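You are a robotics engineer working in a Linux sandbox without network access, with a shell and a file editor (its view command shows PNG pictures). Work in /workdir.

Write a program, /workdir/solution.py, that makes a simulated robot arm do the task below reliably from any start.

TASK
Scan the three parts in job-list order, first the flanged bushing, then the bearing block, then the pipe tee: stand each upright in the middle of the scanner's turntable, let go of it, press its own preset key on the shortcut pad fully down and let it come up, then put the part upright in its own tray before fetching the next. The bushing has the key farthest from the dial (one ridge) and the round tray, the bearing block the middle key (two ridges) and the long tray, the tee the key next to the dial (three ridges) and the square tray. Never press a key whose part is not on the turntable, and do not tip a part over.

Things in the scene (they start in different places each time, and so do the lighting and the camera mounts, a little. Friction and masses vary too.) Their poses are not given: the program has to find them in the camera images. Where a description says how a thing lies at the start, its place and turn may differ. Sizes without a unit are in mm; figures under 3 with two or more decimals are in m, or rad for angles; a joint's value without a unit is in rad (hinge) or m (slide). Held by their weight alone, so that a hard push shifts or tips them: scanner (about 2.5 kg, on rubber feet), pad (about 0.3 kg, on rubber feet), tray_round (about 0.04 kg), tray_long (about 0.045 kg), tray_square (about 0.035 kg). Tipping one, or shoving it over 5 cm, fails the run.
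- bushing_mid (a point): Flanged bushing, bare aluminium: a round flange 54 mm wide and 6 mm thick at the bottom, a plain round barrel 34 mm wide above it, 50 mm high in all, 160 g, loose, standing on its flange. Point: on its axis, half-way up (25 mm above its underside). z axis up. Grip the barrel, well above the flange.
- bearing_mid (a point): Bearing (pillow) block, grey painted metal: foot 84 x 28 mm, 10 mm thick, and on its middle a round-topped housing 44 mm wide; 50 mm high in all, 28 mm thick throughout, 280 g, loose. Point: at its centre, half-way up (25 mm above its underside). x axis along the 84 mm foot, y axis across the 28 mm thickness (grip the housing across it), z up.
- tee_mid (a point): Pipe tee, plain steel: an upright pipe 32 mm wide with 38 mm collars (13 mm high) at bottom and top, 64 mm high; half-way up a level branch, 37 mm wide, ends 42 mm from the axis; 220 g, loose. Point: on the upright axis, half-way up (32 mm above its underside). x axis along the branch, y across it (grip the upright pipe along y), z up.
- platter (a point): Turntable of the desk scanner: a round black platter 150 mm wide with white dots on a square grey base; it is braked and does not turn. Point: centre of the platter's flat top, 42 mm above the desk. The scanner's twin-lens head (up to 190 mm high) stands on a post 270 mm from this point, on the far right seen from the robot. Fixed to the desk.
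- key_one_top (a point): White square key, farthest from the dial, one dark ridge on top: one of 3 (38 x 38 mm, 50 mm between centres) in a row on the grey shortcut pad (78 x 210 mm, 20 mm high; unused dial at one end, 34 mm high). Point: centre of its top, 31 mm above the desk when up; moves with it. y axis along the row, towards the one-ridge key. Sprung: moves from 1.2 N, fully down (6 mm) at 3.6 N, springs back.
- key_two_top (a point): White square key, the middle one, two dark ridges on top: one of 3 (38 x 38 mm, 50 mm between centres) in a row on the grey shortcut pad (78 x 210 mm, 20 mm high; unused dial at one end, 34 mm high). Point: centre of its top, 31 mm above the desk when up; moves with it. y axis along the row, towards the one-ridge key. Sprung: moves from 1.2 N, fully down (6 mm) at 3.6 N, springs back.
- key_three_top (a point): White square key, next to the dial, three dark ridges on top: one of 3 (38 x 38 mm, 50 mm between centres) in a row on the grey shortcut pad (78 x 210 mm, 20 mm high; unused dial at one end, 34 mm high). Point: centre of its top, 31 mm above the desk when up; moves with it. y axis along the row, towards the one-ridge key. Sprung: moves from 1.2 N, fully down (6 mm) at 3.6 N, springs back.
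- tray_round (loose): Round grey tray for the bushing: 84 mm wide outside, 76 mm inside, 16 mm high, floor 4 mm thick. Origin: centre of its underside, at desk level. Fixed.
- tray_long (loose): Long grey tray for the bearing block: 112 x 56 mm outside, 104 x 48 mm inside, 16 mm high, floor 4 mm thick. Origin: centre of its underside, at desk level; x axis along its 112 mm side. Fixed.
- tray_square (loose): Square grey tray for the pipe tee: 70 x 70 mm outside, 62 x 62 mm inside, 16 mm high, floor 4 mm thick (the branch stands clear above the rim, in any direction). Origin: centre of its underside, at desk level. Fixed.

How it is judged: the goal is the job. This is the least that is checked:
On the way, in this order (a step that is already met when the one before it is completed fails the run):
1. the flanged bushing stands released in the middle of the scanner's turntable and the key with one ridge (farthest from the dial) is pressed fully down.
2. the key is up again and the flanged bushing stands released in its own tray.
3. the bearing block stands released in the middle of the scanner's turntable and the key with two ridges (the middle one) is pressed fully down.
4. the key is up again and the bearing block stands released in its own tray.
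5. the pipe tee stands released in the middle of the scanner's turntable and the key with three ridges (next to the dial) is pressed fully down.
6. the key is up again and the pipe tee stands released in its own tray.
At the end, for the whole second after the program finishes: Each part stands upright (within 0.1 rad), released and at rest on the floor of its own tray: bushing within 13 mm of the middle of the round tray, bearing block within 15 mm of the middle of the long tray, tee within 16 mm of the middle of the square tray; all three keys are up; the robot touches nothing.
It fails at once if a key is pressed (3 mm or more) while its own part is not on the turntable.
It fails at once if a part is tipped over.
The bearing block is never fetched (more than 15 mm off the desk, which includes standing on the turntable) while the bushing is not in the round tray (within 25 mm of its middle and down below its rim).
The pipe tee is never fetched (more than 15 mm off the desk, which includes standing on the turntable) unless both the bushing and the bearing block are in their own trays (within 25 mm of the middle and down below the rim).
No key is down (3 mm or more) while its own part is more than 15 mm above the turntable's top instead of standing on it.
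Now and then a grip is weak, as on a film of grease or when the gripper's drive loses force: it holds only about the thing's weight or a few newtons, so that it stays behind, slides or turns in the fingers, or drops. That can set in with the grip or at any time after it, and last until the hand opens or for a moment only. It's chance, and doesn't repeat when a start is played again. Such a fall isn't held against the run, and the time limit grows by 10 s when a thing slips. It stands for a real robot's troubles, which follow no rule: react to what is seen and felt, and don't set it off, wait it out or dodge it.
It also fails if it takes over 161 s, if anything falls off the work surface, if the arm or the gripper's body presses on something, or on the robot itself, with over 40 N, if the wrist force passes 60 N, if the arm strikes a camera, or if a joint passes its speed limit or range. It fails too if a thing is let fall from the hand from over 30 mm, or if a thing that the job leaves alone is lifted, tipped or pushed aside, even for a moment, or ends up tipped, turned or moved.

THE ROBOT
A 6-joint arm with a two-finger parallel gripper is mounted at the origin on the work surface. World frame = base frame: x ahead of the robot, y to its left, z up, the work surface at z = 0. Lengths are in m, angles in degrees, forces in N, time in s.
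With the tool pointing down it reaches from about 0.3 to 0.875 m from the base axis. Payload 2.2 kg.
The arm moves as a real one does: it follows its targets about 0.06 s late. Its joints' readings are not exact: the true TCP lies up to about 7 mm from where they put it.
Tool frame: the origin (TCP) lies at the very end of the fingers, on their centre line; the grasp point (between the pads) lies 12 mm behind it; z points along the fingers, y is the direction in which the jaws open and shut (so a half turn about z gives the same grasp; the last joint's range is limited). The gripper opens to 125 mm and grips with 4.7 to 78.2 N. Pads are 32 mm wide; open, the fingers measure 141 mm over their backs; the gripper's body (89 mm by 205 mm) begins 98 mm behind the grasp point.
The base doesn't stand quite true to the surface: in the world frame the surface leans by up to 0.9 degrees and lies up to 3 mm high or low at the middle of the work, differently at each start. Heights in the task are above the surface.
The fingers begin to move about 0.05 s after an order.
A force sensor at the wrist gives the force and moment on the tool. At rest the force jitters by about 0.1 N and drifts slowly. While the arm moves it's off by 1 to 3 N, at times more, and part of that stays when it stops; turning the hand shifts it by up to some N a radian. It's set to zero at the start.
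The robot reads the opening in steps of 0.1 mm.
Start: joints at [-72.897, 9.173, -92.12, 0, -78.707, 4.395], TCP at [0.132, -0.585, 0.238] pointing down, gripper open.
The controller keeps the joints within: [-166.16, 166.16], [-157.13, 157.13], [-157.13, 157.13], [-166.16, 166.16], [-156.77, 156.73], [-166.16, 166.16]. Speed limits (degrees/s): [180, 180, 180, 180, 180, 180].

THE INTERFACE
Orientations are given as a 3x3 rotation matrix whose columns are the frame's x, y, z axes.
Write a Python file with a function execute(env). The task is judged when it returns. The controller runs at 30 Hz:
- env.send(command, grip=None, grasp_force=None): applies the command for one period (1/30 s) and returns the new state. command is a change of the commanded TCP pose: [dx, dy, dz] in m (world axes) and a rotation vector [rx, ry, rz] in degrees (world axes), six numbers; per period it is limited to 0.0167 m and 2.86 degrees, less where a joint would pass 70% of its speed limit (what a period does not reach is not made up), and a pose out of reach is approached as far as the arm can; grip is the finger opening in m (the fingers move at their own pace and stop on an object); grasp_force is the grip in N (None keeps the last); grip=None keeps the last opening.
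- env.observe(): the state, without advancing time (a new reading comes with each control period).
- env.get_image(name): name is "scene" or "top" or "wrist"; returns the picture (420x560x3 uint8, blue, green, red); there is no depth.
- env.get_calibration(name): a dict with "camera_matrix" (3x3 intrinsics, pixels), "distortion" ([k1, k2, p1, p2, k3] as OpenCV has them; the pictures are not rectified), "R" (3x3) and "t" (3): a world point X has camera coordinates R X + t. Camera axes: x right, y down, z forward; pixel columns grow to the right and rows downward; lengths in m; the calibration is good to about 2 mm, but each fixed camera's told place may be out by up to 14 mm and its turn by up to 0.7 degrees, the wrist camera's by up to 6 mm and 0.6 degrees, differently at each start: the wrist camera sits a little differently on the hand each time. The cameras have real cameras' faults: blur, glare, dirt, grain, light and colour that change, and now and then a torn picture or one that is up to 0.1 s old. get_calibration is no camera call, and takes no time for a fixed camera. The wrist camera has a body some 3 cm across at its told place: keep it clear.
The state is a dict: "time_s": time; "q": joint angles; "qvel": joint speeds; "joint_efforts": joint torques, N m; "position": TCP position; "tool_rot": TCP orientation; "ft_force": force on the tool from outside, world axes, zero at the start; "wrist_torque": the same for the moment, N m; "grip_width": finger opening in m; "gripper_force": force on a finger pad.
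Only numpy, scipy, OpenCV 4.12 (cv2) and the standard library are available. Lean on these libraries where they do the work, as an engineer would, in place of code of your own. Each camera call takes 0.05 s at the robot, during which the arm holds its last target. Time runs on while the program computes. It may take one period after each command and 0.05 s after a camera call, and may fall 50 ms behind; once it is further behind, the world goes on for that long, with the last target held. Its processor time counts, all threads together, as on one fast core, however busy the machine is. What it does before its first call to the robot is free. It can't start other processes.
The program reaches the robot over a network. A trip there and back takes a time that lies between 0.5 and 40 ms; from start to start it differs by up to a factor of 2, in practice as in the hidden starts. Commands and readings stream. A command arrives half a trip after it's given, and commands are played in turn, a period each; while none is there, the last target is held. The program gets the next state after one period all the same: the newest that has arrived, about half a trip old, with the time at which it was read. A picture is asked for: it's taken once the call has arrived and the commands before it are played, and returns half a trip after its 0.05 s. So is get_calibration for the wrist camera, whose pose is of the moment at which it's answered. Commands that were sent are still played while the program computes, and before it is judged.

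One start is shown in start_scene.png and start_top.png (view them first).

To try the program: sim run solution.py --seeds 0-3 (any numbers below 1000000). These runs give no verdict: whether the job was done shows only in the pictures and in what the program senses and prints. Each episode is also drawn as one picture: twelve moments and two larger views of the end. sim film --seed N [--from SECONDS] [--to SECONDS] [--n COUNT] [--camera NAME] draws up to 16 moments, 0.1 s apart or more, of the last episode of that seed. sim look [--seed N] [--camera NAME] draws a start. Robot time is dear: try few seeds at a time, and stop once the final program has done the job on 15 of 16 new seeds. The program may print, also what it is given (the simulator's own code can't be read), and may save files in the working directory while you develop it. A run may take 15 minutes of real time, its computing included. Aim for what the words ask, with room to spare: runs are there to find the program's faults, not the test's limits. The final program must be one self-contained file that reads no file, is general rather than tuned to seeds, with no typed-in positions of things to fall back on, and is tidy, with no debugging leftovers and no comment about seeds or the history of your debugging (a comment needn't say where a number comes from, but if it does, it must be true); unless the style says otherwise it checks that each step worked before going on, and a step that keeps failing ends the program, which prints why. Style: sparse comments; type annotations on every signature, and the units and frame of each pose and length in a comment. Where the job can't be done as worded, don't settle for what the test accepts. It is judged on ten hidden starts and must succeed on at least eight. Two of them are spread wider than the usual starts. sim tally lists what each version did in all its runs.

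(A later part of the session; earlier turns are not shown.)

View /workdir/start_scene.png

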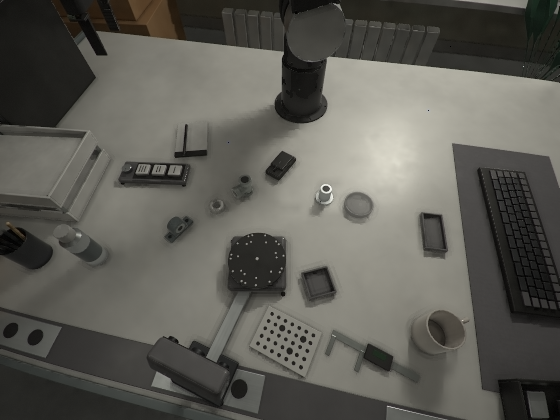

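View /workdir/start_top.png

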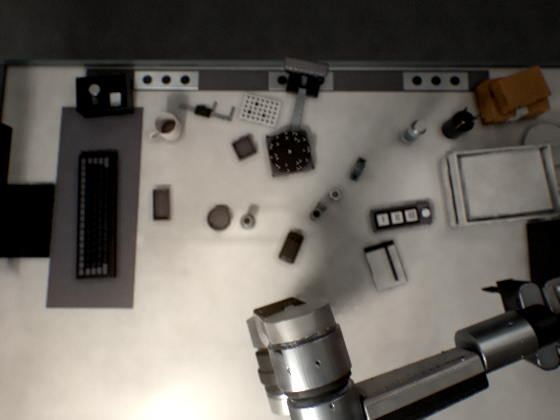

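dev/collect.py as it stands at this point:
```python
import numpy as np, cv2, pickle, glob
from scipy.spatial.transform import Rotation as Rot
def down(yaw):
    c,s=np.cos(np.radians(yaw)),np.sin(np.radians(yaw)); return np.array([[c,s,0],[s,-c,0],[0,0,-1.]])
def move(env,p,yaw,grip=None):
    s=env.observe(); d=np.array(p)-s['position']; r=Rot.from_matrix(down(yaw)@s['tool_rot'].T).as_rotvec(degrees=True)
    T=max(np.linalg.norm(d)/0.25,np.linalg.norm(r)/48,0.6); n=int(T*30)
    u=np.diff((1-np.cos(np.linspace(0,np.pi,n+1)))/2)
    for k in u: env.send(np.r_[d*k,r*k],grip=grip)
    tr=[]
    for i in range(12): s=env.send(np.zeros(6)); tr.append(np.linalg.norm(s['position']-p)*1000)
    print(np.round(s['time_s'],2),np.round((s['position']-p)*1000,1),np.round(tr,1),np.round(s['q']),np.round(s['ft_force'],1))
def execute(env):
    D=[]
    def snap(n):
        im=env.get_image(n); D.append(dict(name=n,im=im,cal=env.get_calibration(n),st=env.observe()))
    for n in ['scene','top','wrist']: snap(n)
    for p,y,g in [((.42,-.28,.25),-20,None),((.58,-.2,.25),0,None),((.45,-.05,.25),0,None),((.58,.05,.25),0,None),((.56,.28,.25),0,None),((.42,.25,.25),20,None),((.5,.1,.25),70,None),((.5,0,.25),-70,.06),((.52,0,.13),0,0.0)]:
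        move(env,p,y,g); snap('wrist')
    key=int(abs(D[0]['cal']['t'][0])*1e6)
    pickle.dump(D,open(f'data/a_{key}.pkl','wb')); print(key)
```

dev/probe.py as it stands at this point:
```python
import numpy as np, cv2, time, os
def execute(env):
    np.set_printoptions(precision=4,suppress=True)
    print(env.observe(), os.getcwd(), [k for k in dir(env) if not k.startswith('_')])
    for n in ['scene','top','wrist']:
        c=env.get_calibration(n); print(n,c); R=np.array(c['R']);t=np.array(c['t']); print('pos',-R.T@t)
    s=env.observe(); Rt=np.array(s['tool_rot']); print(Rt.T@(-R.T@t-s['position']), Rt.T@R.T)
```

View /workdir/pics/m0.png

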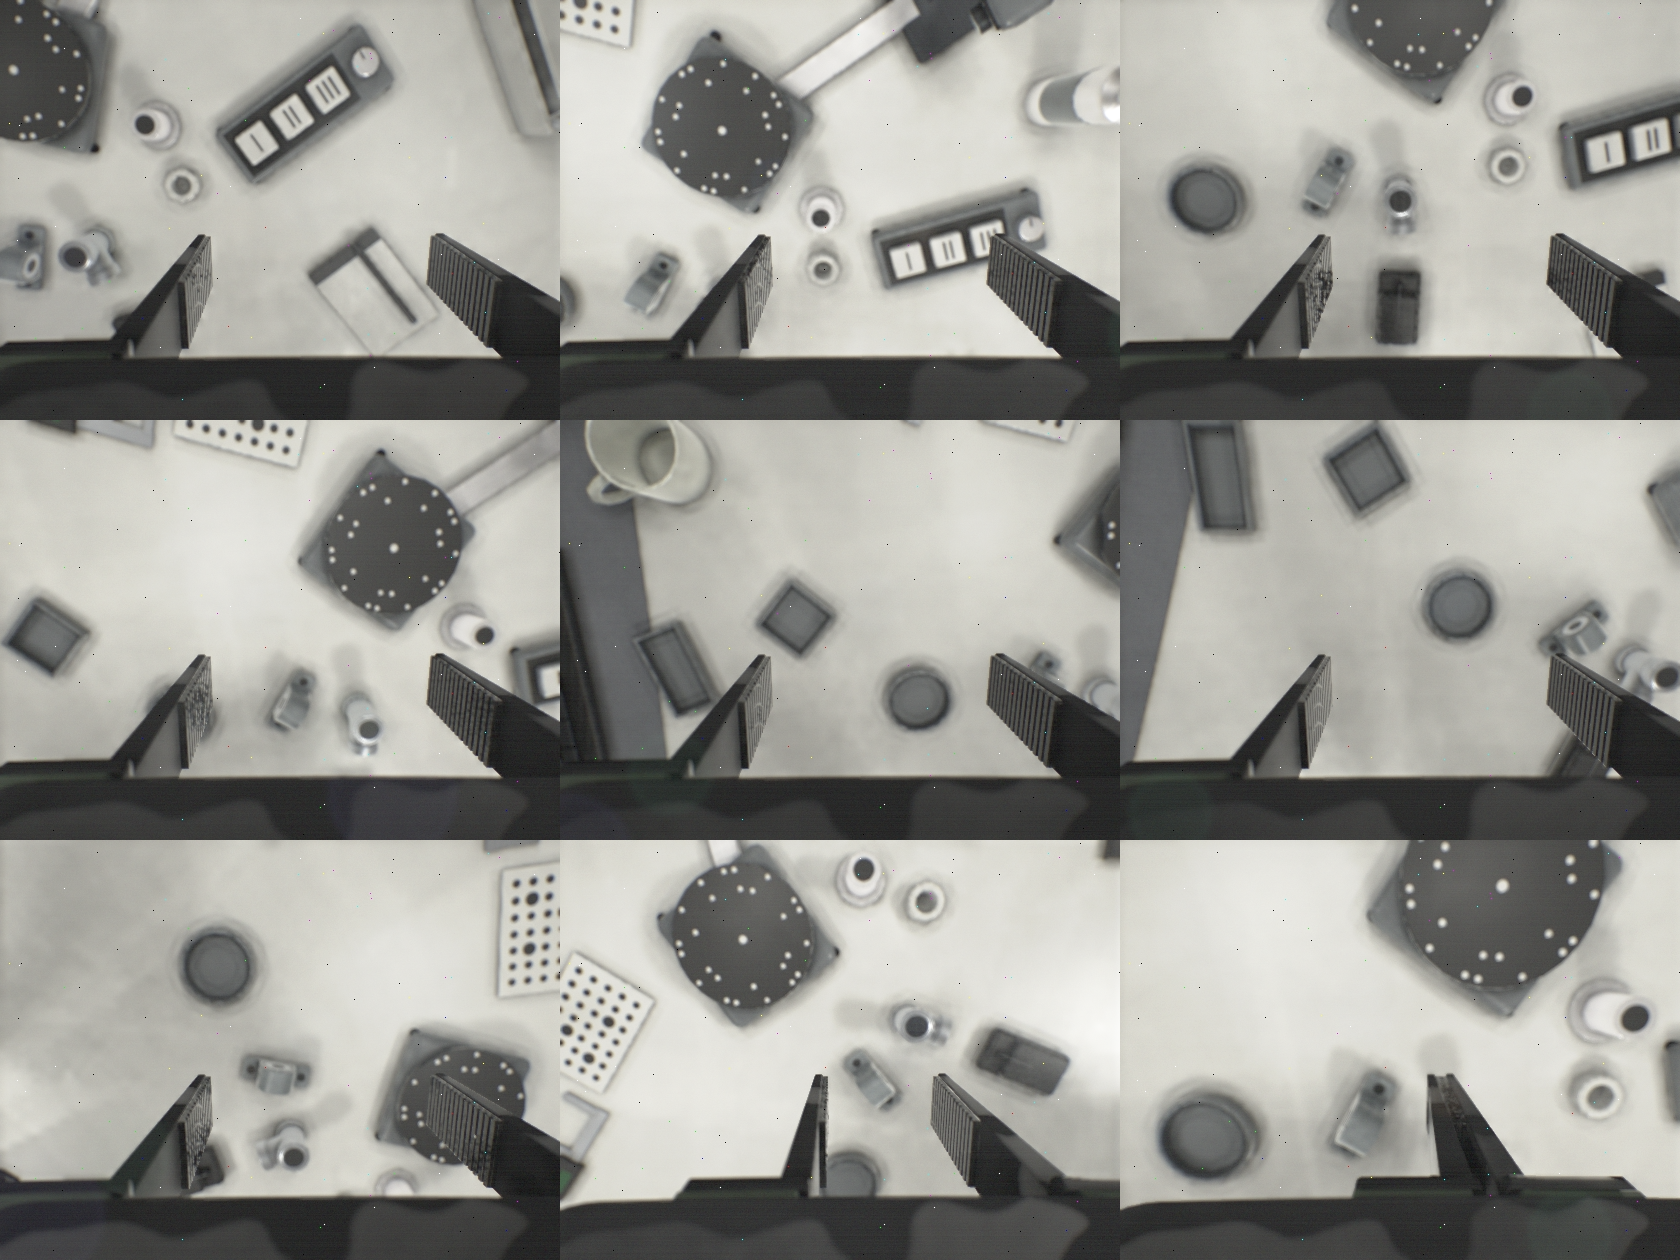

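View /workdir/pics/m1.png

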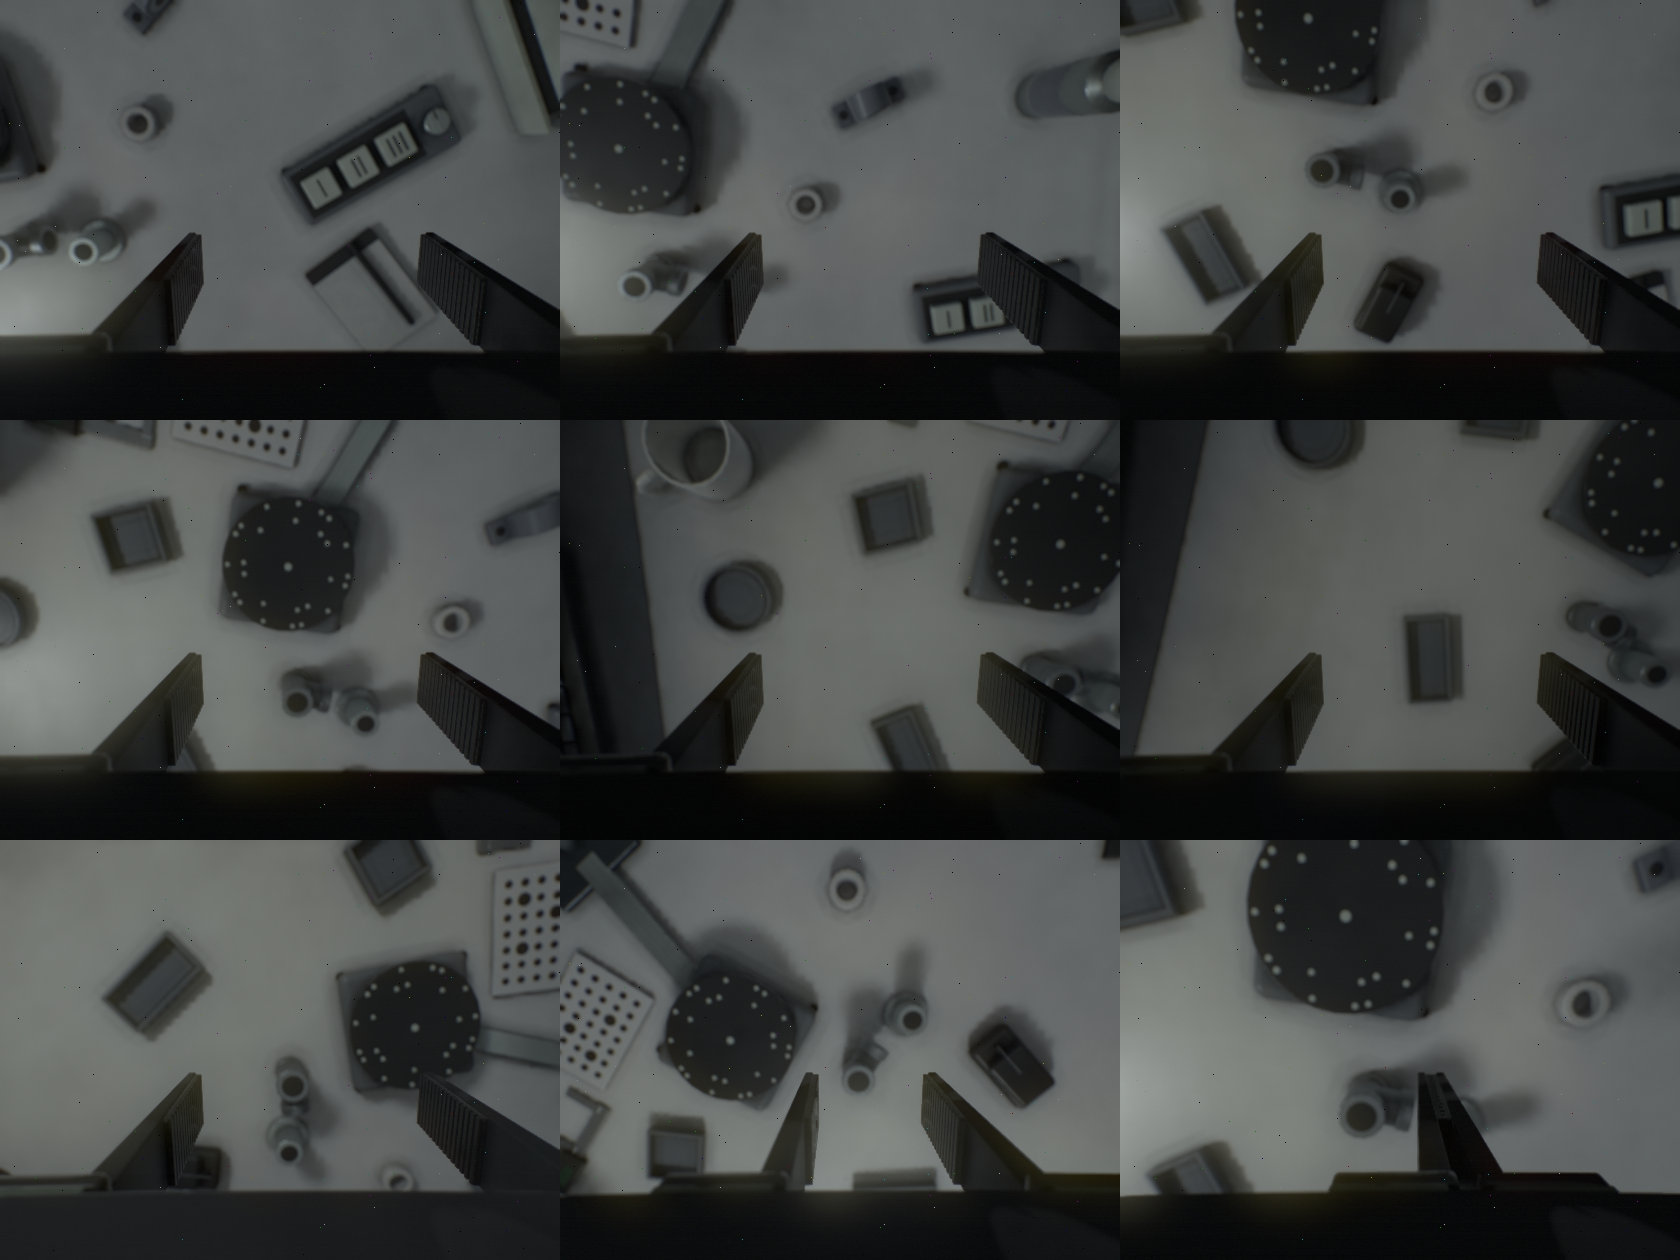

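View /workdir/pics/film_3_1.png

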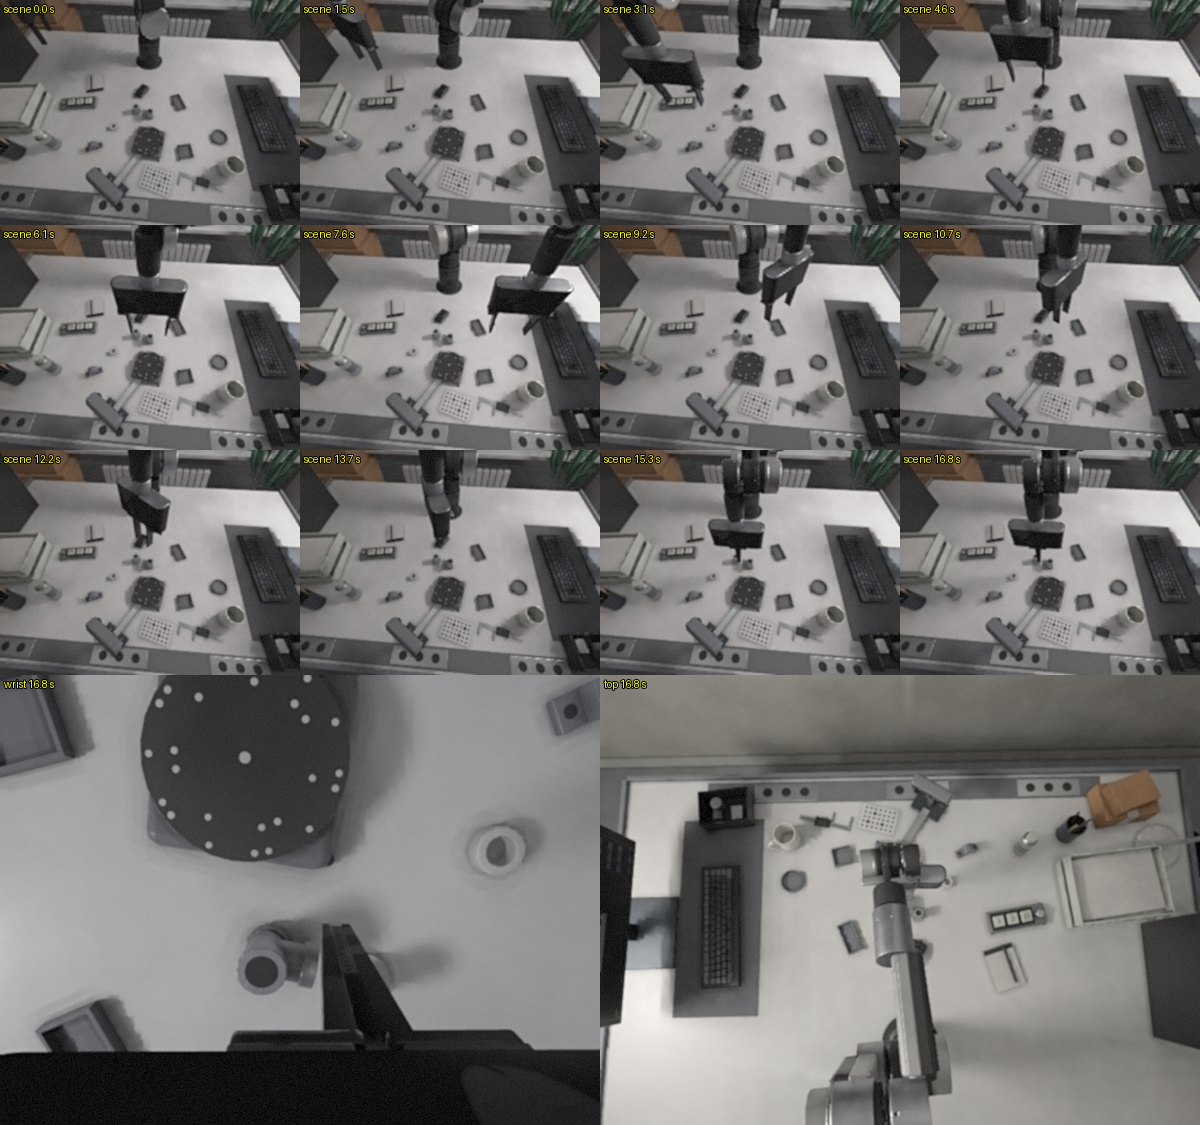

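```bash
cd /workdir; cat > dev/base.py <<'E'
from __future__ import annotations
from dataclasses import dataclass, field
from typing import Any, Callable
import cv2, numpy as np
from scipy import ndimage, optimize, spatial
from scipy.spatial.transform import Rotation
Array=np.ndarray
def down(yaw):
    c,s=np.cos(yaw),np.sin(yaw); return np.array([[c,s,0],[s,-c,0],[0,0,-1.]])
class Camera:
    def __init__(self,cal,st):
        self.K=np.array(cal['camera_matrix']); self.dist=np.array(cal['distortion'])
        self.rot=st['tool_rot'].T@cal['R'].T; self.pos=st['tool_rot'].T@(-cal['R'].T@cal['t']-st['position'])
class View:
    def __init__(self,cam,ims,st):
        self.cam=cam; self.tcp=st['position']; self.tool=st['tool_rot']; self.width=st['grip_width']
        g=np.median([cv2.cvtColor(i,cv2.COLOR_BGR2GRAY) for i in ims],0).astype(np.float32)
        self.log=np.log(cv2.medianBlur(g,3)+8)
    def pose(self): return self.tool@self.cam.rot, self.tcp+self.tool@self.cam.pos
    def project(self,P):
        R,c=self.pose(); q=(P-c)@R; xy=q[...,:2]/q[...,2:]; r2=(xy**2).sum(-1,keepdims=True)
        k=self.cam.dist; return xy*(1+r2*(k[0]+r2*k[1]))*np.diag(self.cam.K)[:2]+self.cam.K[:2,2]
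    def unproject(self,uv,z):
        R,c=self.pose(); xy=cv2.undistortPoints(np.asarray(uv,float).reshape(-1,1,2),self.cam.K,self.cam.dist)[:,0]
        d=np.c_[xy,np.ones(len(xy))]@R.T; return c+d*((z-c[2])/d[:,2:])
def dots(v):
    s=0.002*v.cam.K[0,0]/(v.pose()[1][2]-0.042)
    a=cv2.GaussianBlur(v.log,(0,0),s*0.8); k=2*int(s*3)+1
    top=a-cv2.morphologyEx(a,cv2.MORPH_OPEN,cv2.getStructuringElement(cv2.MORPH_ELLIPSE,(k,k)))
    xx,yy,xy=[cv2.Sobel(a,cv2.CV_32F,*o)/4 for o in ((2,0),(0,2),(1,1))]
    r=-((xx+yy)/2+np.sqrt(((xx-yy)/2)**2+xy**2))*s*s
    y,x=np.nonzero(((r==cv2.dilate(r,np.ones((5,5))))&(r>0.04))[4:340,4:-4]); y+=4;x+=4
    L=-(xx+yy)
    def sub(m,c,p): return np.clip((m-p)/(2*np.minimum(m-2*c+p,-1e-9)),-1,1)
    return np.c_[x+sub(L[y,x-1],L[y,x],L[y,x+1]),y+sub(L[y-1,x],L[y,x],L[y+1,x])],r[y,x]
def platter(v):
    uv,r=dots(v)
    if len(uv)<10: return 0,None,None
    P=v.unproject(uv,0.042); d=spatial.distance.cdist(P,P)
    ring=(d>0.045)&(d<0.074); n=ring@r-2*((d>0)&(d<0.04))@r
    i=n.argmax(); m=ring[i]; 
    return n[i],P[i],np.r_[uv[i:i+1],uv[m]]
E
cat > dev/t1.py <<'E'
from base import *
import pickle,glob
for f in sorted(glob.glob('../data/a_*')):
    D=pickle.load(open(f,'rb'))[3:]
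    for d in D:
        cam=Camera(d['cal'],d['st']); v=View(cam,[d['im']],d['st']); n,P,uv=platter(v)
        print(np.round(cam.pos*1000,1),len(dots(v)[0]),round(n,2),P if P is None else (P.round(4),len(uv)))
    print(np.sort(np.linalg.norm(v.unproject(uv,.042)-P,axis=1)*1000).round(1), np.sort(dots(v)[1]).round(2))
E
cd dev; python3 t1.py
```

```text
[  73.6  -23.  -204.6] 64 2.72 (array([ 0.6432, -0.0475,  0.042 ]), 15)
[  73.6  -23.  -204.6] 93 5.48 (array([ 0.6426, -0.0532,  0.042 ]), 27)
[  73.6  -23.  -204.6] 93 0.42 (array([ 0.3324, -0.3346,  0.042 ]), 7)
[  73.6  -22.9 -204.6] 89 5.62 (array([ 0.6474, -0.0552,  0.042 ]), 28)
[  73.6  -23.  -204.6] 43 0.16 (array([0.508 , 0.1223, 0.042 ]), 9)
[  73.6  -23.  -204.6] 29 0.1 (array([ 0.4308, -0.0417,  0.042 ]), 6)
[  73.6  -23.  -204.5] 77 1.94 (array([ 0.6486, -0.0705,  0.042 ]), 28)
[  73.6  -23.  -204.6] 49 5.69 (array([ 0.65  , -0.0506,  0.042 ]), 28)
[  73.6  -23.  -204.5] 35 4.74 (array([ 0.6441, -0.0532,  0.042 ]), 20)
[ 0.  47.2 47.3 47.9 48.5 50.  50.1 50.5 50.5 64.9 65.1 65.4 65.5 65.8
 66.3 66.6 67.1 67.1 67.8 73.3] [0.04 0.04 0.04 0.05 0.05 0.05 0.06 0.06 0.06 0.08 0.08 0.09 0.09 0.15
 0.17 0.17 0.19 0.24 0.24 0.24 0.25 0.26 0.26 0.27 0.28 0.28 0.29 0.3
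 0.3  0.31 0.31 0.31 0.31 0.31 0.32]
[  73.6  -23.  -204.6] 40 0.2 (array([ 0.3229, -0.41  ,  0.042 ]), 6)
[  73.6  -23.  -204.6] 62 4.21 (array([0.6238, 0.0603, 0.042 ]), 24)
[  73.6  -23.  -204.6] 51 3.25 (array([0.6273, 0.0629, 0.042 ]), 16)
[  73.6  -23.  -204.6] 41 6.48 (array([0.6255, 0.0618, 0.042 ]), 27)
[  73.6  -23.  -204.6] 51 5.49 (array([0.6314, 0.0627, 0.042 ]), 24)
[  73.6  -23.  -204.6] 38 3.16 (array([0.6281, 0.0644, 0.042 ]), 15)
[  73.6  -23.  -204.5] 43 6.51 (array([0.6228, 0.0577, 0.042 ]), 26)
[  73.6  -23.  -204.6] 50 6.29 (array([0.6308, 0.0627, 0.042 ]), 27)
[  73.6  -23.  -204.5] 42 6.44 (array([0.6285, 0.0617, 0.042 ]), 23)
[ 0.  45.6 46.7 47.5 48.3 48.4 49.1 50.2 50.9 51.4 51.4 64.5 64.5 66.
 66.3 67.5 67.5 67.8 67.9 68.7 68.9 69.1 69.1] [0.04 0.04 0.04 0.04 0.05 0.05 0.05 0.06 0.08 0.08 0.08 0.09 0.11 0.13
 0.14 0.17 0.2  0.21 0.22 0.23 0.26 0.27 0.28 0.29 0.29 0.29 0.3  0.3
 0.3  0.31 0.32 0.32 0.32 0.32 0.33 0.34 0.34 0.35 0.35 0.35 0.35 0.36]
```

```bash
cd /workdir; (cat dev/base.py; cat <<'E'
import pickle
class Arm:
    def __init__(s,env):
        s.env=env; S=[env.send(np.zeros(6),grip=0.0) for i in range(30)][-12:]
        s.p=np.mean([a['position'] for a in S],0); s.R=S[-1]['tool_rot']
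    def move(s,p,yaw):
        R=down(np.radians(yaw)); d=np.array(p)-s.p; r=Rotation.from_matrix(R@s.R.T).as_rotvec(degrees=True)
        T=max(np.linalg.norm(d)/0.22,np.linalg.norm(r)/44,0.8); n=int(T*30)+1
        u=np.linspace(0,1,n+1); u=np.diff(u**3*(10-15*u+6*u*u))
        for k in u: s.env.send(np.r_[d*k,r*k])
        s.p=np.array(p); s.R=R
        for i in range(7): st=s.env.send(np.zeros(6))
def execute(env):
    D=[]; arm=Arm(env); cam=Camera(env.get_calibration('wrist'),env.observe()); V=[]; E=[]
    def snap():
        ims=[];sts=[]
        for i in range(3): ims.append(env.get_image('wrist')); sts.append(env.send(np.zeros(6)))
        E.append([round(float(np.linalg.norm(s['position']-arm.p)*1000),1) for s in sts])
        D.append(dict(ims=ims,cal=env.get_calibration('wrist'),st=sts[1],st2=env.observe())); V.append(View(cam,ims,sts[1]))
    for x,y,yaw in [(.47,-.40,-25),(.60,-.26,-10),(.48,-.10,0),(.60,.04,0),(.48,.22,10),(.57,.38,25)]:
        arm.move((x,y,.28),yaw); snap()
    n,P,_=max((platter(v) for v in V),key=lambda a:a[0])
    for dx,dy,z,yaw in [(-.03,.04,.22,70),(-.02,0,.11,0),(-.04,-.04,.22,-70)]:
        arm.move((P[0]+dx,P[1]+dy,z),yaw); snap()
    import glob
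    key=int(abs(env.get_calibration('scene')['t'][0])*1e7)
    pickle.dump(D,open(f'data/b_{key}.pkl','wb')); print('KEY',key,n,P,E)
E
) > dev/collect.py; time sim run dev/collect.py --seeds 2-15 | tee data/log_b | grep -E "ran|KEY|fail"
python3 - <<'E'
import re,os
t=open('/workdir/data/log_b').read()
for s,k in re.findall(r'seed (\d+): .*?KEY (\d+)',t,re.S): os.rename(f'/workdir/data/b_{k}.pkl',f'/workdir/data/s{int(s):03d}.pkl')
E
```

```text
seed 2: ran (19.19 s, 0.06 s of it while the program computed)
    KEY 559785 4.656063370816518 [ 0.67709604 -0.06566321  0.042     ] [[7.8, 7.9, 7.8], [8.0, 8.2, 8.2], [7.8, 7.7, 7.8], [7.9, 8.1, 8.1], [8.2, 8.1, 8.1], [8.5, 8.4, 8.3], [7.7, 7.6, 7.6], [7.5, 7.5, 7.4], [8.1, 8.2, 8.2]]
seed 3: ran (19.07 s, 0.05 s of it while the program computed)
    KEY 469815 5.9497127314233795 [0.55699629 0.00241891 0.042     ] [[7.9, 7.9, 7.8], [8.0, 8.1, 8.2], [7.8, 7.7, 7.8], [7.9, 8.1, 8.1], [8.2, 8.1, 8.1], [8.5, 8.4, 8.3], [8.1, 7.8, 7.7], [7.5, 7.6, 7.6], [8.1, 8.1, 7.9]]
seed 4: ran (19.32 s, 0.06 s of it while the program computed)
    KEY 87831 6.004025542468627 [ 0.62810818 -0.04745029  0.042     ] [[11.1, 11.2, 11.2], [11.0, 11.2, 11.3], [11.2, 11.2, 11.1], [11.1, 11.3, 11.2], [11.6, 11.4, 11.4], [11.6, 11.6, 11.5], [10.8, 10.9, 10.9], [10.8, 10.7, 10.8], [11.3, 11.4, 11.3]]
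seed 5: ran (18.74 s, 0.06 s of it while the program computed)
    KEY 548098 6.37438103211622 [ 0.6929001  -0.02612698  0.042     ] [[7.8, 7.9, 7.8], [8.0, 8.2, 8.2], [7.8, 7.7, 7.9], [7.9, 8.1, 8.1], [8.2, 8.1, 8.1], [8.5, 8.4, 8.4], [7.7, 7.6, 7.6], [7.5, 7.5, 7.5], [8.1, 8.2, 8.2]]
seed 6: ran (19.08 s, 0.05 s of it while the program computed)
    KEY 94463 5.829920910763247 [ 0.60398483 -0.0194127   0.042     ] [[7.8, 7.8, 7.8], [8.0, 8.1, 8.1], [7.8, 7.8, 7.7], [7.9, 8.0, 8.0], [8.2, 8.1, 8.1], [8.4, 8.3, 8.3], [7.9, 7.7, 7.6], [7.4, 7.5, 7.5], [8.0, 8.1, 8.0]]
seed 7: ran (19.11 s, 0.05 s of it while the program computed)
    KEY 311636 5.959652243171014 [ 0.60914086 -0.04534086  0.042     ] [[1.4, 1.4, 1.4], [1.5, 1.6, 1.6], [0.8, 0.9, 1.0], [1.4, 1.4, 1.5], [1.3, 1.2, 1.1], [1.3, 1.2, 1.2], [1.1, 1.1, 1.1], [1.0, 1.1, 1.1], [1.4, 1.3, 1.2]]
seed 8: ran (19.26 s, 0.06 s of it while the program computed)
    KEY 528051 5.289608405089436 [ 0.62166413 -0.04304626  0.042     ] [[11.1, 11.2, 11.2], [11.0, 11.2, 11.3], [11.3, 11.2, 11.1], [11.1, 11.3, 11.2], [11.6, 11.4, 11.4], [11.6, 11.6, 11.5], [11.2, 11.1, 11.0], [10.7, 10.8, 10.9], [11.3, 11.4, 11.3]]
seed 9: ran (19.14 s, 0.05 s of it while the program computed)
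    KEY 276190 5.674385190469929 [ 0.62248746 -0.024846    0.042     ] [[7.8, 7.8, 7.7], [7.9, 8.0, 8.1], [7.8, 7.7, 7.8], [7.8, 8.0, 8.0], [8.2, 8.0, 8.0], [8.4, 8.3, 8.3], [7.8, 7.6, 7.5], [7.4, 7.5, 7.5], [8.0, 8.1, 7.9]]
seed 10: ran (19.02 s, 0.06 s of it while the program computed)
    KEY 238145 6.421361787926948 [0.63077188 0.02242891 0.042     ] [[7.8, 7.8, 7.8], [8.0, 8.1, 8.2], [7.8, 7.7, 7.8], [7.9, 8.1, 8.0], [8.2, 8.1, 8.1], [8.4, 8.3, 8.3], [7.9, 7.7, 7.6], [7.5, 7.6, 7.5], [8.1, 8.1, 8.0]]
seed 11: ran (19.1 s, 0.05 s of it while the program computed)
    KEY 568040 5.66555495881756 [ 0.62400252 -0.01080371  0.042     ] [[4.3, 4.4, 4.4], [4.2, 4.3, 4.4], [4.1, 4.0, 4.0], [4.3, 4.5, 4.4], [4.6, 4.4, 4.3], [4.6, 4.5, 4.5], [4.4, 4.2, 4.2], [3.8, 3.9, 3.9], [4.5, 4.6, 4.3]]
seed 12: ran (19.07 s)
    KEY 812771 6.84280960491924 [ 0.62069968 -0.00954275  0.042     ] [[4.3, 4.4, 4.4], [4.2, 4.3, 4.4], [4.1, 4.0, 4.1], [4.4, 4.5, 4.4], [4.6, 4.4, 4.4], [4.6, 4.6, 4.5], [4.5, 4.3, 4.2], [3.8, 3.9, 4.0], [4.5, 4.6, 4.4]]
seed 13: ran (19.13 s, 0.06 s of it while the program computed)
    KEY 162186 6.4329612223324055 [ 0.63752897 -0.03682351  0.042     ] [[11.1, 11.2, 11.2], [11.0, 11.2, 11.3], [11.2, 11.2, 11.1], [11.1, 11.3, 11.2], [11.6, 11.4, 11.4], [11.6, 11.6, 11.5], [11.0, 10.9, 10.9], [10.8, 10.7, 10.8], [11.3, 11.4, 11.3]]
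seed 14: ran (19.01 s, 0.06 s of it while the program computed)
    KEY 273286 6.392366931937694 [ 0.62352791 -0.02264455  0.042     ] [[7.8, 7.8, 7.7], [8.0, 8.1, 8.2], [7.7, 7.7, 7.7], [7.9, 8.0, 8.0], [8.2, 8.1, 8.1], [8.4, 8.4, 8.3], [7.8, 7.6, 7.6], [7.4, 7.4, 7.6], [8.0, 8.1, 8.0]]
seed 15: ran (19.21 s, 0.05 s of it while the program computed)
    KEY 23883 6.184553314473737 [ 0.6784968  -0.02359405  0.042     ] [[4.2, 4.4, 4.3], [4.2, 4.3, 4.3], [4.1, 4.0, 4.0], [4.3, 4.4, 4.4], [4.5, 4.4, 4.3], [4.5, 4.5, 4.4], [4.3, 4.1, 4.1], [3.9, 3.8, 3.8], [4.5, 4.6, 4.4]]

real	1m55.018s
user	0m0.029s
sys	0m0.024s
```

```bash
cd /workdir; ls data; cat > dev/probe.py <<'E'
import numpy as np
def execute(env):
    for i in range(60):
        s=env.send(np.zeros(6),grip=0.0,grasp_force=40)
        if i%2==0: print(round(s['time_s'],2),(s['position']*1000).round(1),s['ft_force'].round(1),round(s['grip_width'],4),round(s['gripper_force'],1))
E
sim run dev/probe.py --seeds 4; python3 -c "
import cv2,numpy as np,pickle,glob
im=[pickle.load(open(f,'rb'))[2]['ims'][0][:350] for f in sorted(glob.glob('data/s0*'))][:12]
cv2.imwrite(f'pics/m0.png',np.vstack([np.hstack(im[i:i+3]) for i in (0,3,6,9)]))"
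```

View /workdir/pics/m0.png

```text
a_36003.pkl
a_5803.pkl
log_b
s002.pkl
s003.pkl
s004.pkl
s005.pkl
s006.pkl
s007.pkl
s008.pkl
s009.pkl
s010.pkl
s011.pkl
s012.pkl
s013.pkl
s014.pkl
s015.pkl
seed 4: ran (3.32 s)
  peaks (forces smoothed over 0.04 s; joint_speed as a share of its limit): {'wrist_N': 0.84, 'joint_speed': 0.0}
  printed:
    0.02 [ 131.1 -579.4  229.2] [-0.1  0.2 -0.2] 0.125 0.0
    0.08 [ 131.  -579.2  228.9] [-0.3  0.3 -0.8] 0.124 0.0
    0.15 [ 131.1 -579.6  229.4] [ 0.2 -0.1  0.2] 0.112 0.0
    0.22 [ 131.1 -579.4  229.2] [-0.2  0.1 -0.2] 0.0952 0.0
    0.28 [ 131.  -579.3  229. ] [-0.2  0.1 -0.6] 0.0772 0.0
    0.35 [ 131.1 -579.5  229.3] [-0.1  0.1 -0.1] 0.0588 0.0
    0.42 [ 131.1 -579.4  229.1] [-0.2  0.3 -0.5] 0.0405 0.0
    0.48 [ 131.1 -579.3  229. ] [-0.   0.3 -0.6] 0.022 0.0
    0.55 [ 131.1 -579.5  229.3] [-0.   0.1 -0.3] 0.0063 0.0
    0.62 [ 131.1 -579.4  229.1] [-0.   0.3 -0.4] 0.0016 0.0
    0.68 [ 131.1 -579.4  229.1] [-0.1  0.4 -0.4] 0.0004 0.0
    0.75 [ 131.1 -579.5  229.3] [ 0.   0.2 -0.3] 0.0004 0.0
    0.82 [ 131.1 -579.4  229.1] [ 0.1  0.3 -0.5] 0.0004 0.0
    0.88 [ 131.1 -579.4  229.1] [ 0.   0.4 -0.6] 0.0004 0.0
    0.95 [ 131.1 -579.4  229.2] [ 0.1  0.2 -0.3] 0.0004 0.0
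    1.02 [ 131.1 -579.4  229.1] [ 0.   0.4 -0.6] 0.0004 0.0
    1.08 [ 131.1 -579.4  229.1] [ 0.   0.4 -0.3] 0.0004 0.0
    1.15 [ 131.1 -579.4  229.2] [ 0.1  0.3 -0.3] 0.0004 0.0
    1.22 [ 131.1 -579.4  229.1] [ 0.1  0.1 -0.5] 0.0004 0.0
    1.28 [ 131.1 -579.4  229.2] [ 0.   0.2 -0.5] 0.0004 0.0
    1.35 [ 131.1 -579.4  229.2] [ 0.   0.2 -0.4] 0.0004 0.0
    1.42 [ 131.1 -579.4  229.1] [ 0.1  0.2 -0.5] 0.0004 0.0
    1.48 [ 131.1 -579.4  229.2] [ 0.   0.2 -0.4] 0.0004 0.0
    1.55 [ 131.1 -579.4  229.2] [ 0.   0.2 -0.4] 0.0004 0.0
    1.62 [ 131.1 -579.4  229.1] [-0.1  0.1 -0.5] 0.0004 0.0
    1.68 [ 131.1 -579.4  229.2] [ 0.   0.2 -0.4] 0.0004 0.0
    1.75 [ 131.1 -579.4  229.2] [ 0.   0.1 -0.4] 0.0004 0.0
    1.82 [ 131.1 -579.4  229.1] [-0.   0.3 -0.4] 0.0004 0.0
    1.88 [ 131.1 -579.4  229.2] [ 0.   0.1 -0.4] 0.0004 0.0
    1.95 [ 131.1 -579.4  229.2] [-0.   0.2 -0.3] 0.0004 0.0
seed 4 drawn, picture: /workdir/pics/film_18_4.png
1 run
```

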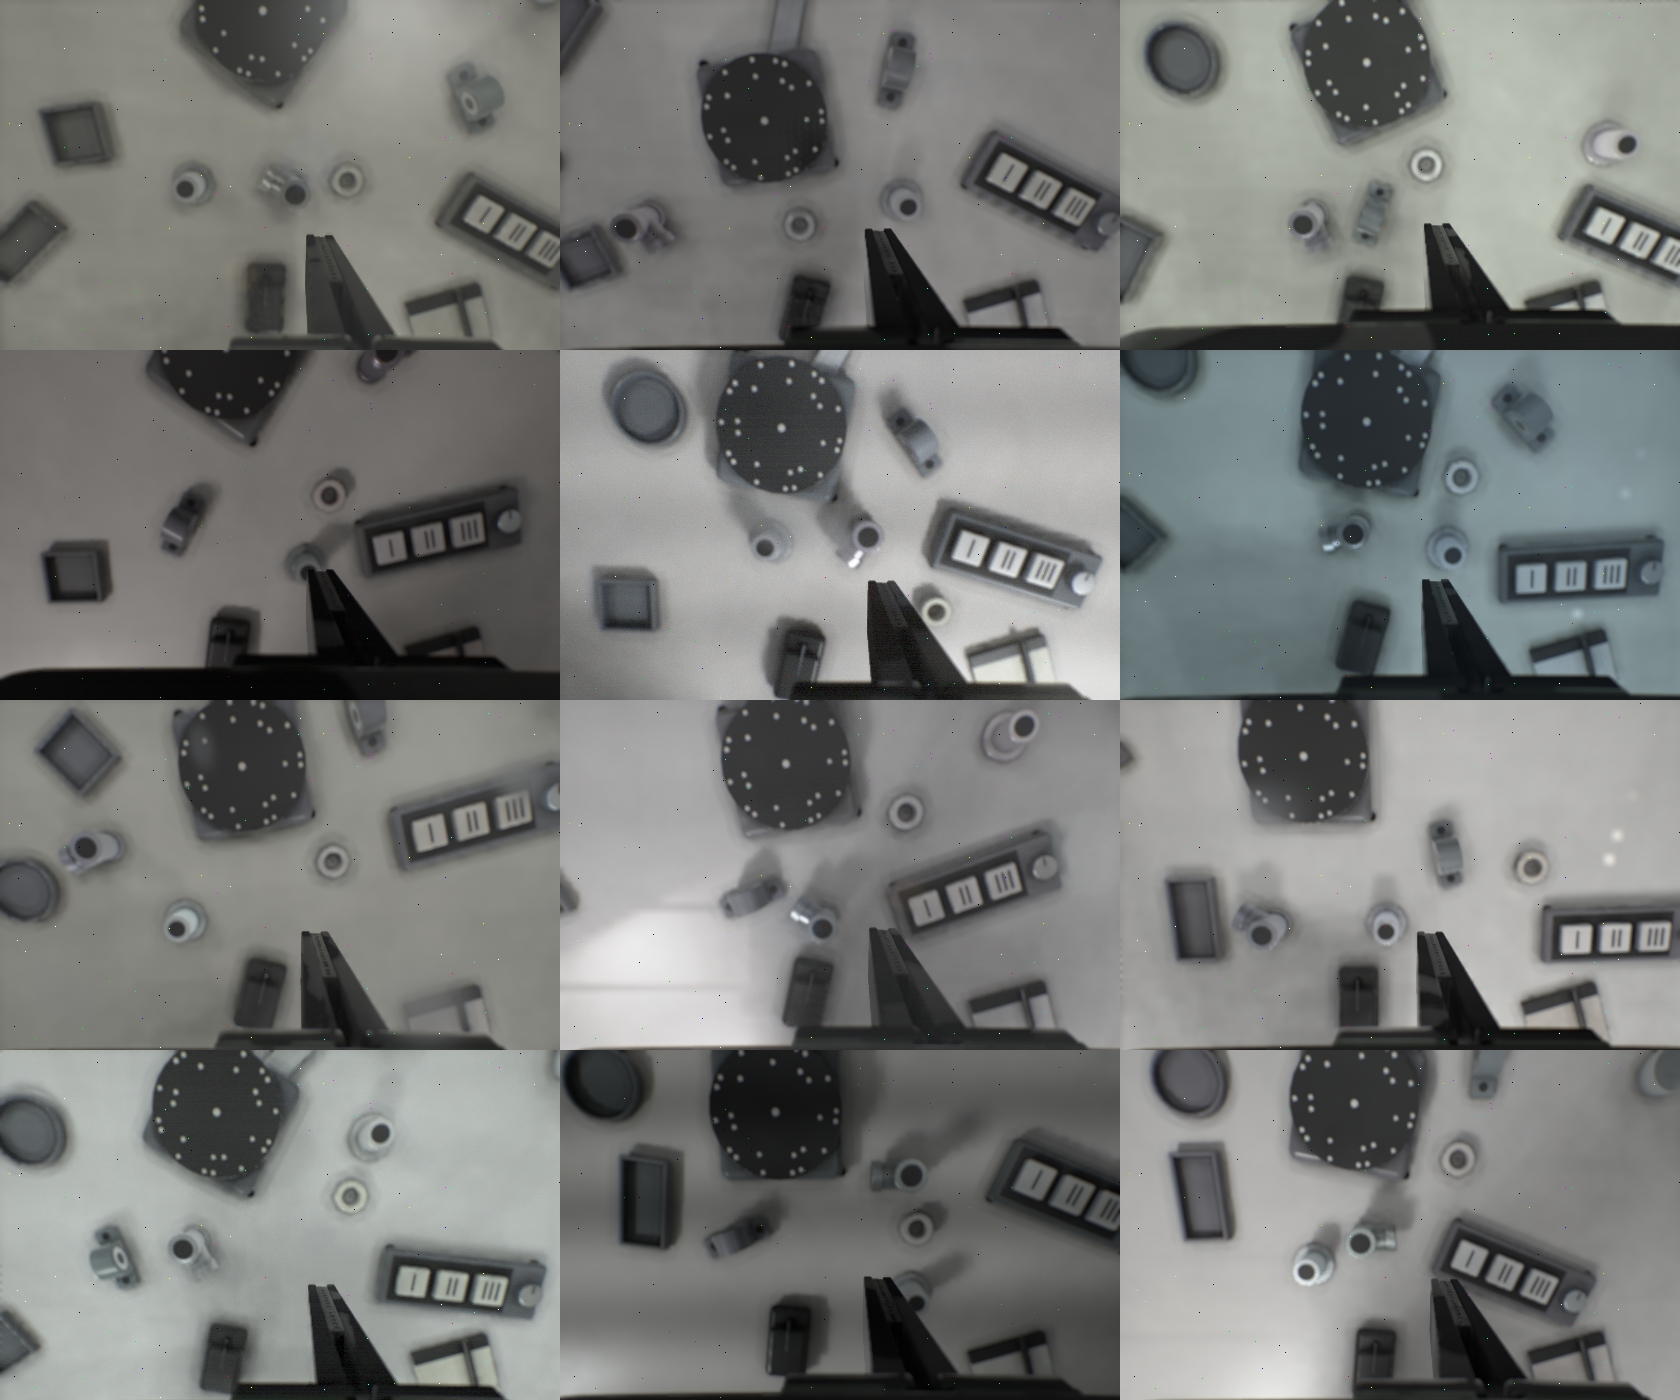

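```bash
cd /workdir/dev; cat >> base.py <<'E'
def calibrate(cam,V):
    F=[(platter(v),v) for v in V]; (n,C,uv),ref=max(F,key=lambda a:a[0][0]); P0=ref.unproject(uv,.042)
    obs=[]
    for (m,c,uv),v in F:
        if c is None or np.linalg.norm(c-C)>.025: continue
        d,i=spatial.cKDTree(P0-C).query(v.unproject(uv,.042)-c); ok=d<.004
        if ok.sum()>=max(10,.6*len(ok)): obs.append((v,i[ok],uv[ok]))
    R0,p0=cam.rot,cam.pos
    def res(x):
        cam.rot=Rotation.from_rotvec(x[:3]).as_matrix()@R0; cam.pos=p0+[x[3],x[4],0]
        P=P0+np.c_[x[8:].reshape(-1,2),x[5]+(P0-C)[:,:2]@x[6:8]]
        return np.concatenate([(v.project(P[i])-uv).ravel() for v,i,uv in obs]+[x[:3]/.01,x[3:5]/.006])
    r=optimize.least_squares(res,np.zeros(8+2*len(P0)),loss='soft_l1',x_scale=.001,max_nfev=20); e=res(r.x)
    C=C+[r.x[8],r.x[9],r.x[5]]
    return C,r.x,e,obs
def load(f):
    import pickle
    D=pickle.load(open(f,'rb')); cam=Camera(D[0]['cal'],D[0]['st2']); return cam,[View(cam,d['ims'],d['st']) for d in D],D
E
cat > t2.py <<'E'
from base import *
import glob,time
np.set_printoptions(suppress=True,linewidth=200)
T=[]
for f in sorted(glob.glob('../data/s0*')):
    cam,V,D=load(f); t=time.time(); C,x,e,obs=calibrate(cam,V)
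    print(f[-7:],round(time.time()-t,2),np.degrees(x[:3]).round(2),(x[3:6]*1000).round(1),np.degrees(x[6:8]).round(2),e.std().round(2),[ (np.linalg.norm(v.unproject(uv[:1],C[2])-C)*1000).round(1).item() for v,i,uv in obs])
    v=V[4]; u=v.project(v.tcp); im=cv2.resize(D[4]['ims'][0][210:290,280:360],None,fx=4,fy=4,interpolation=cv2.INTER_CUBIC)
    im=(255*(im/255)**.5).astype('u1')
    for dx in (-.016,0,.016):
        u=v.project(v.tcp+v.tool[:,0]*dx); cv2.circle(im,tuple(((u-[280,210]+.5)*4).astype(int)),2,(0,0,255),-1)
    T.append(im)
T.append(T[0]*0)
cv2.imwrite('../pics/m0.png',np.vstack([np.hstack(T[i:i+5]) for i in (0,5,10)]))
E
python3 t2.py
```

View /workdir/pics/m0.png

```text
002.pkl 0.23 [0.03 0.03 0.2 ] [ 4.9 -1.5 -4.8] [0.11 0.66] 0.28 [1.8, 1.7, 0.2, 1.1, 0.6, 1.1]
003.pkl 0.21 [-0.4   0.15  0.49] [-0.2 -1.1  0. ] [0.4  0.18] 0.42 [1.7, 2.2, 1.4, 1.1, 1.1, 1.9, 1.9, 1.8]
004.pkl 0.25 [-0.27  0.16  0.76] [-1.  -0.6 -5.2] [-0.84  0.01] 0.35 [1.2, 1.3, 0.9, 0.4, 0.8, 0.4, 0.6]
005.pkl 0.21 [-0.2   0.03  0.12] [-4.  -2.9 -6.5] [-0.39  0.64] 0.44 [0.6, 0.4, 0.8, 2.9, 1.8, 1.1]
006.pkl 0.18 [-0.33  0.23  0.58] [ 0.2 -2.4  3.1] [-0.78  0.38] 0.42 [0.4, 1.8, 1.5, 1.9, 1.6, 1.2, 2.4]
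007.pkl 0.2 [-0.03  0.39  0.79] [-0.2  2.   0.4] [-0.08  0.81] 0.31 [1.5, 1.4, 0.3, 0.4, 0.5, 0.3, 0.9]
008.pkl 0.18 [0.13 0.14 0.15] [ 1.6  1.9 -1.9] [-0.68  0.03] 0.27 [1.8, 1.1, 0.7, 0.3, 0.2, 0.5, 1.0]
009.pkl 0.17 [-0.09 -0.27  0.44] [ 0.8 -2.8 -1.8] [-0.9 -0.3] 0.32 [1.3, 2.0, 0.4, 0.3, 0.4, 1.6, 0.6]
010.pkl 0.22 [-0.52  0.07  0.62] [ 3.4  2.3 -5.6] [-0.85  0.31] 0.36 [0.4, 1.5, 0.6, 0.7, 1.5, 0.6]
011.pkl 0.18 [0.34 0.1  0.36] [ 4.8 -1.  -5.6] [-0.04 -0.21] 0.27 [1.5, 1.4, 0.7, 1.1, 1.1]
012.pkl 0.17 [-0.48  0.1   0.29] [-1.6 -0.9  4.6] [ 0.33 -0.38] 0.5 [0.5, 2.0, 0.4, 1.8, 1.0, 1.8]
013.pkl 0.19 [ 0.09 -0.3   0.41] [ 1.5 -3.1 -0.9] [-0.67  0.2 ] 0.4 [0.1, 1.8, 2.9, 0.3, 1.5, 0.4]
014.pkl 0.17 [-0.41 -0.07  0.32] [ 3.  -2.6  0.4] [ 0.   -0.33] 0.25 [1.0, 1.0, 0.9, 1.0, 1.1, 2.5]
015.pkl 0.2 [-0.48  0.56  0.33] [-1.6  3.5 -2.1] [-0.17  0.78] 0.32 [1.0, 2.2, 1.1, 1.3, 1.9]
```

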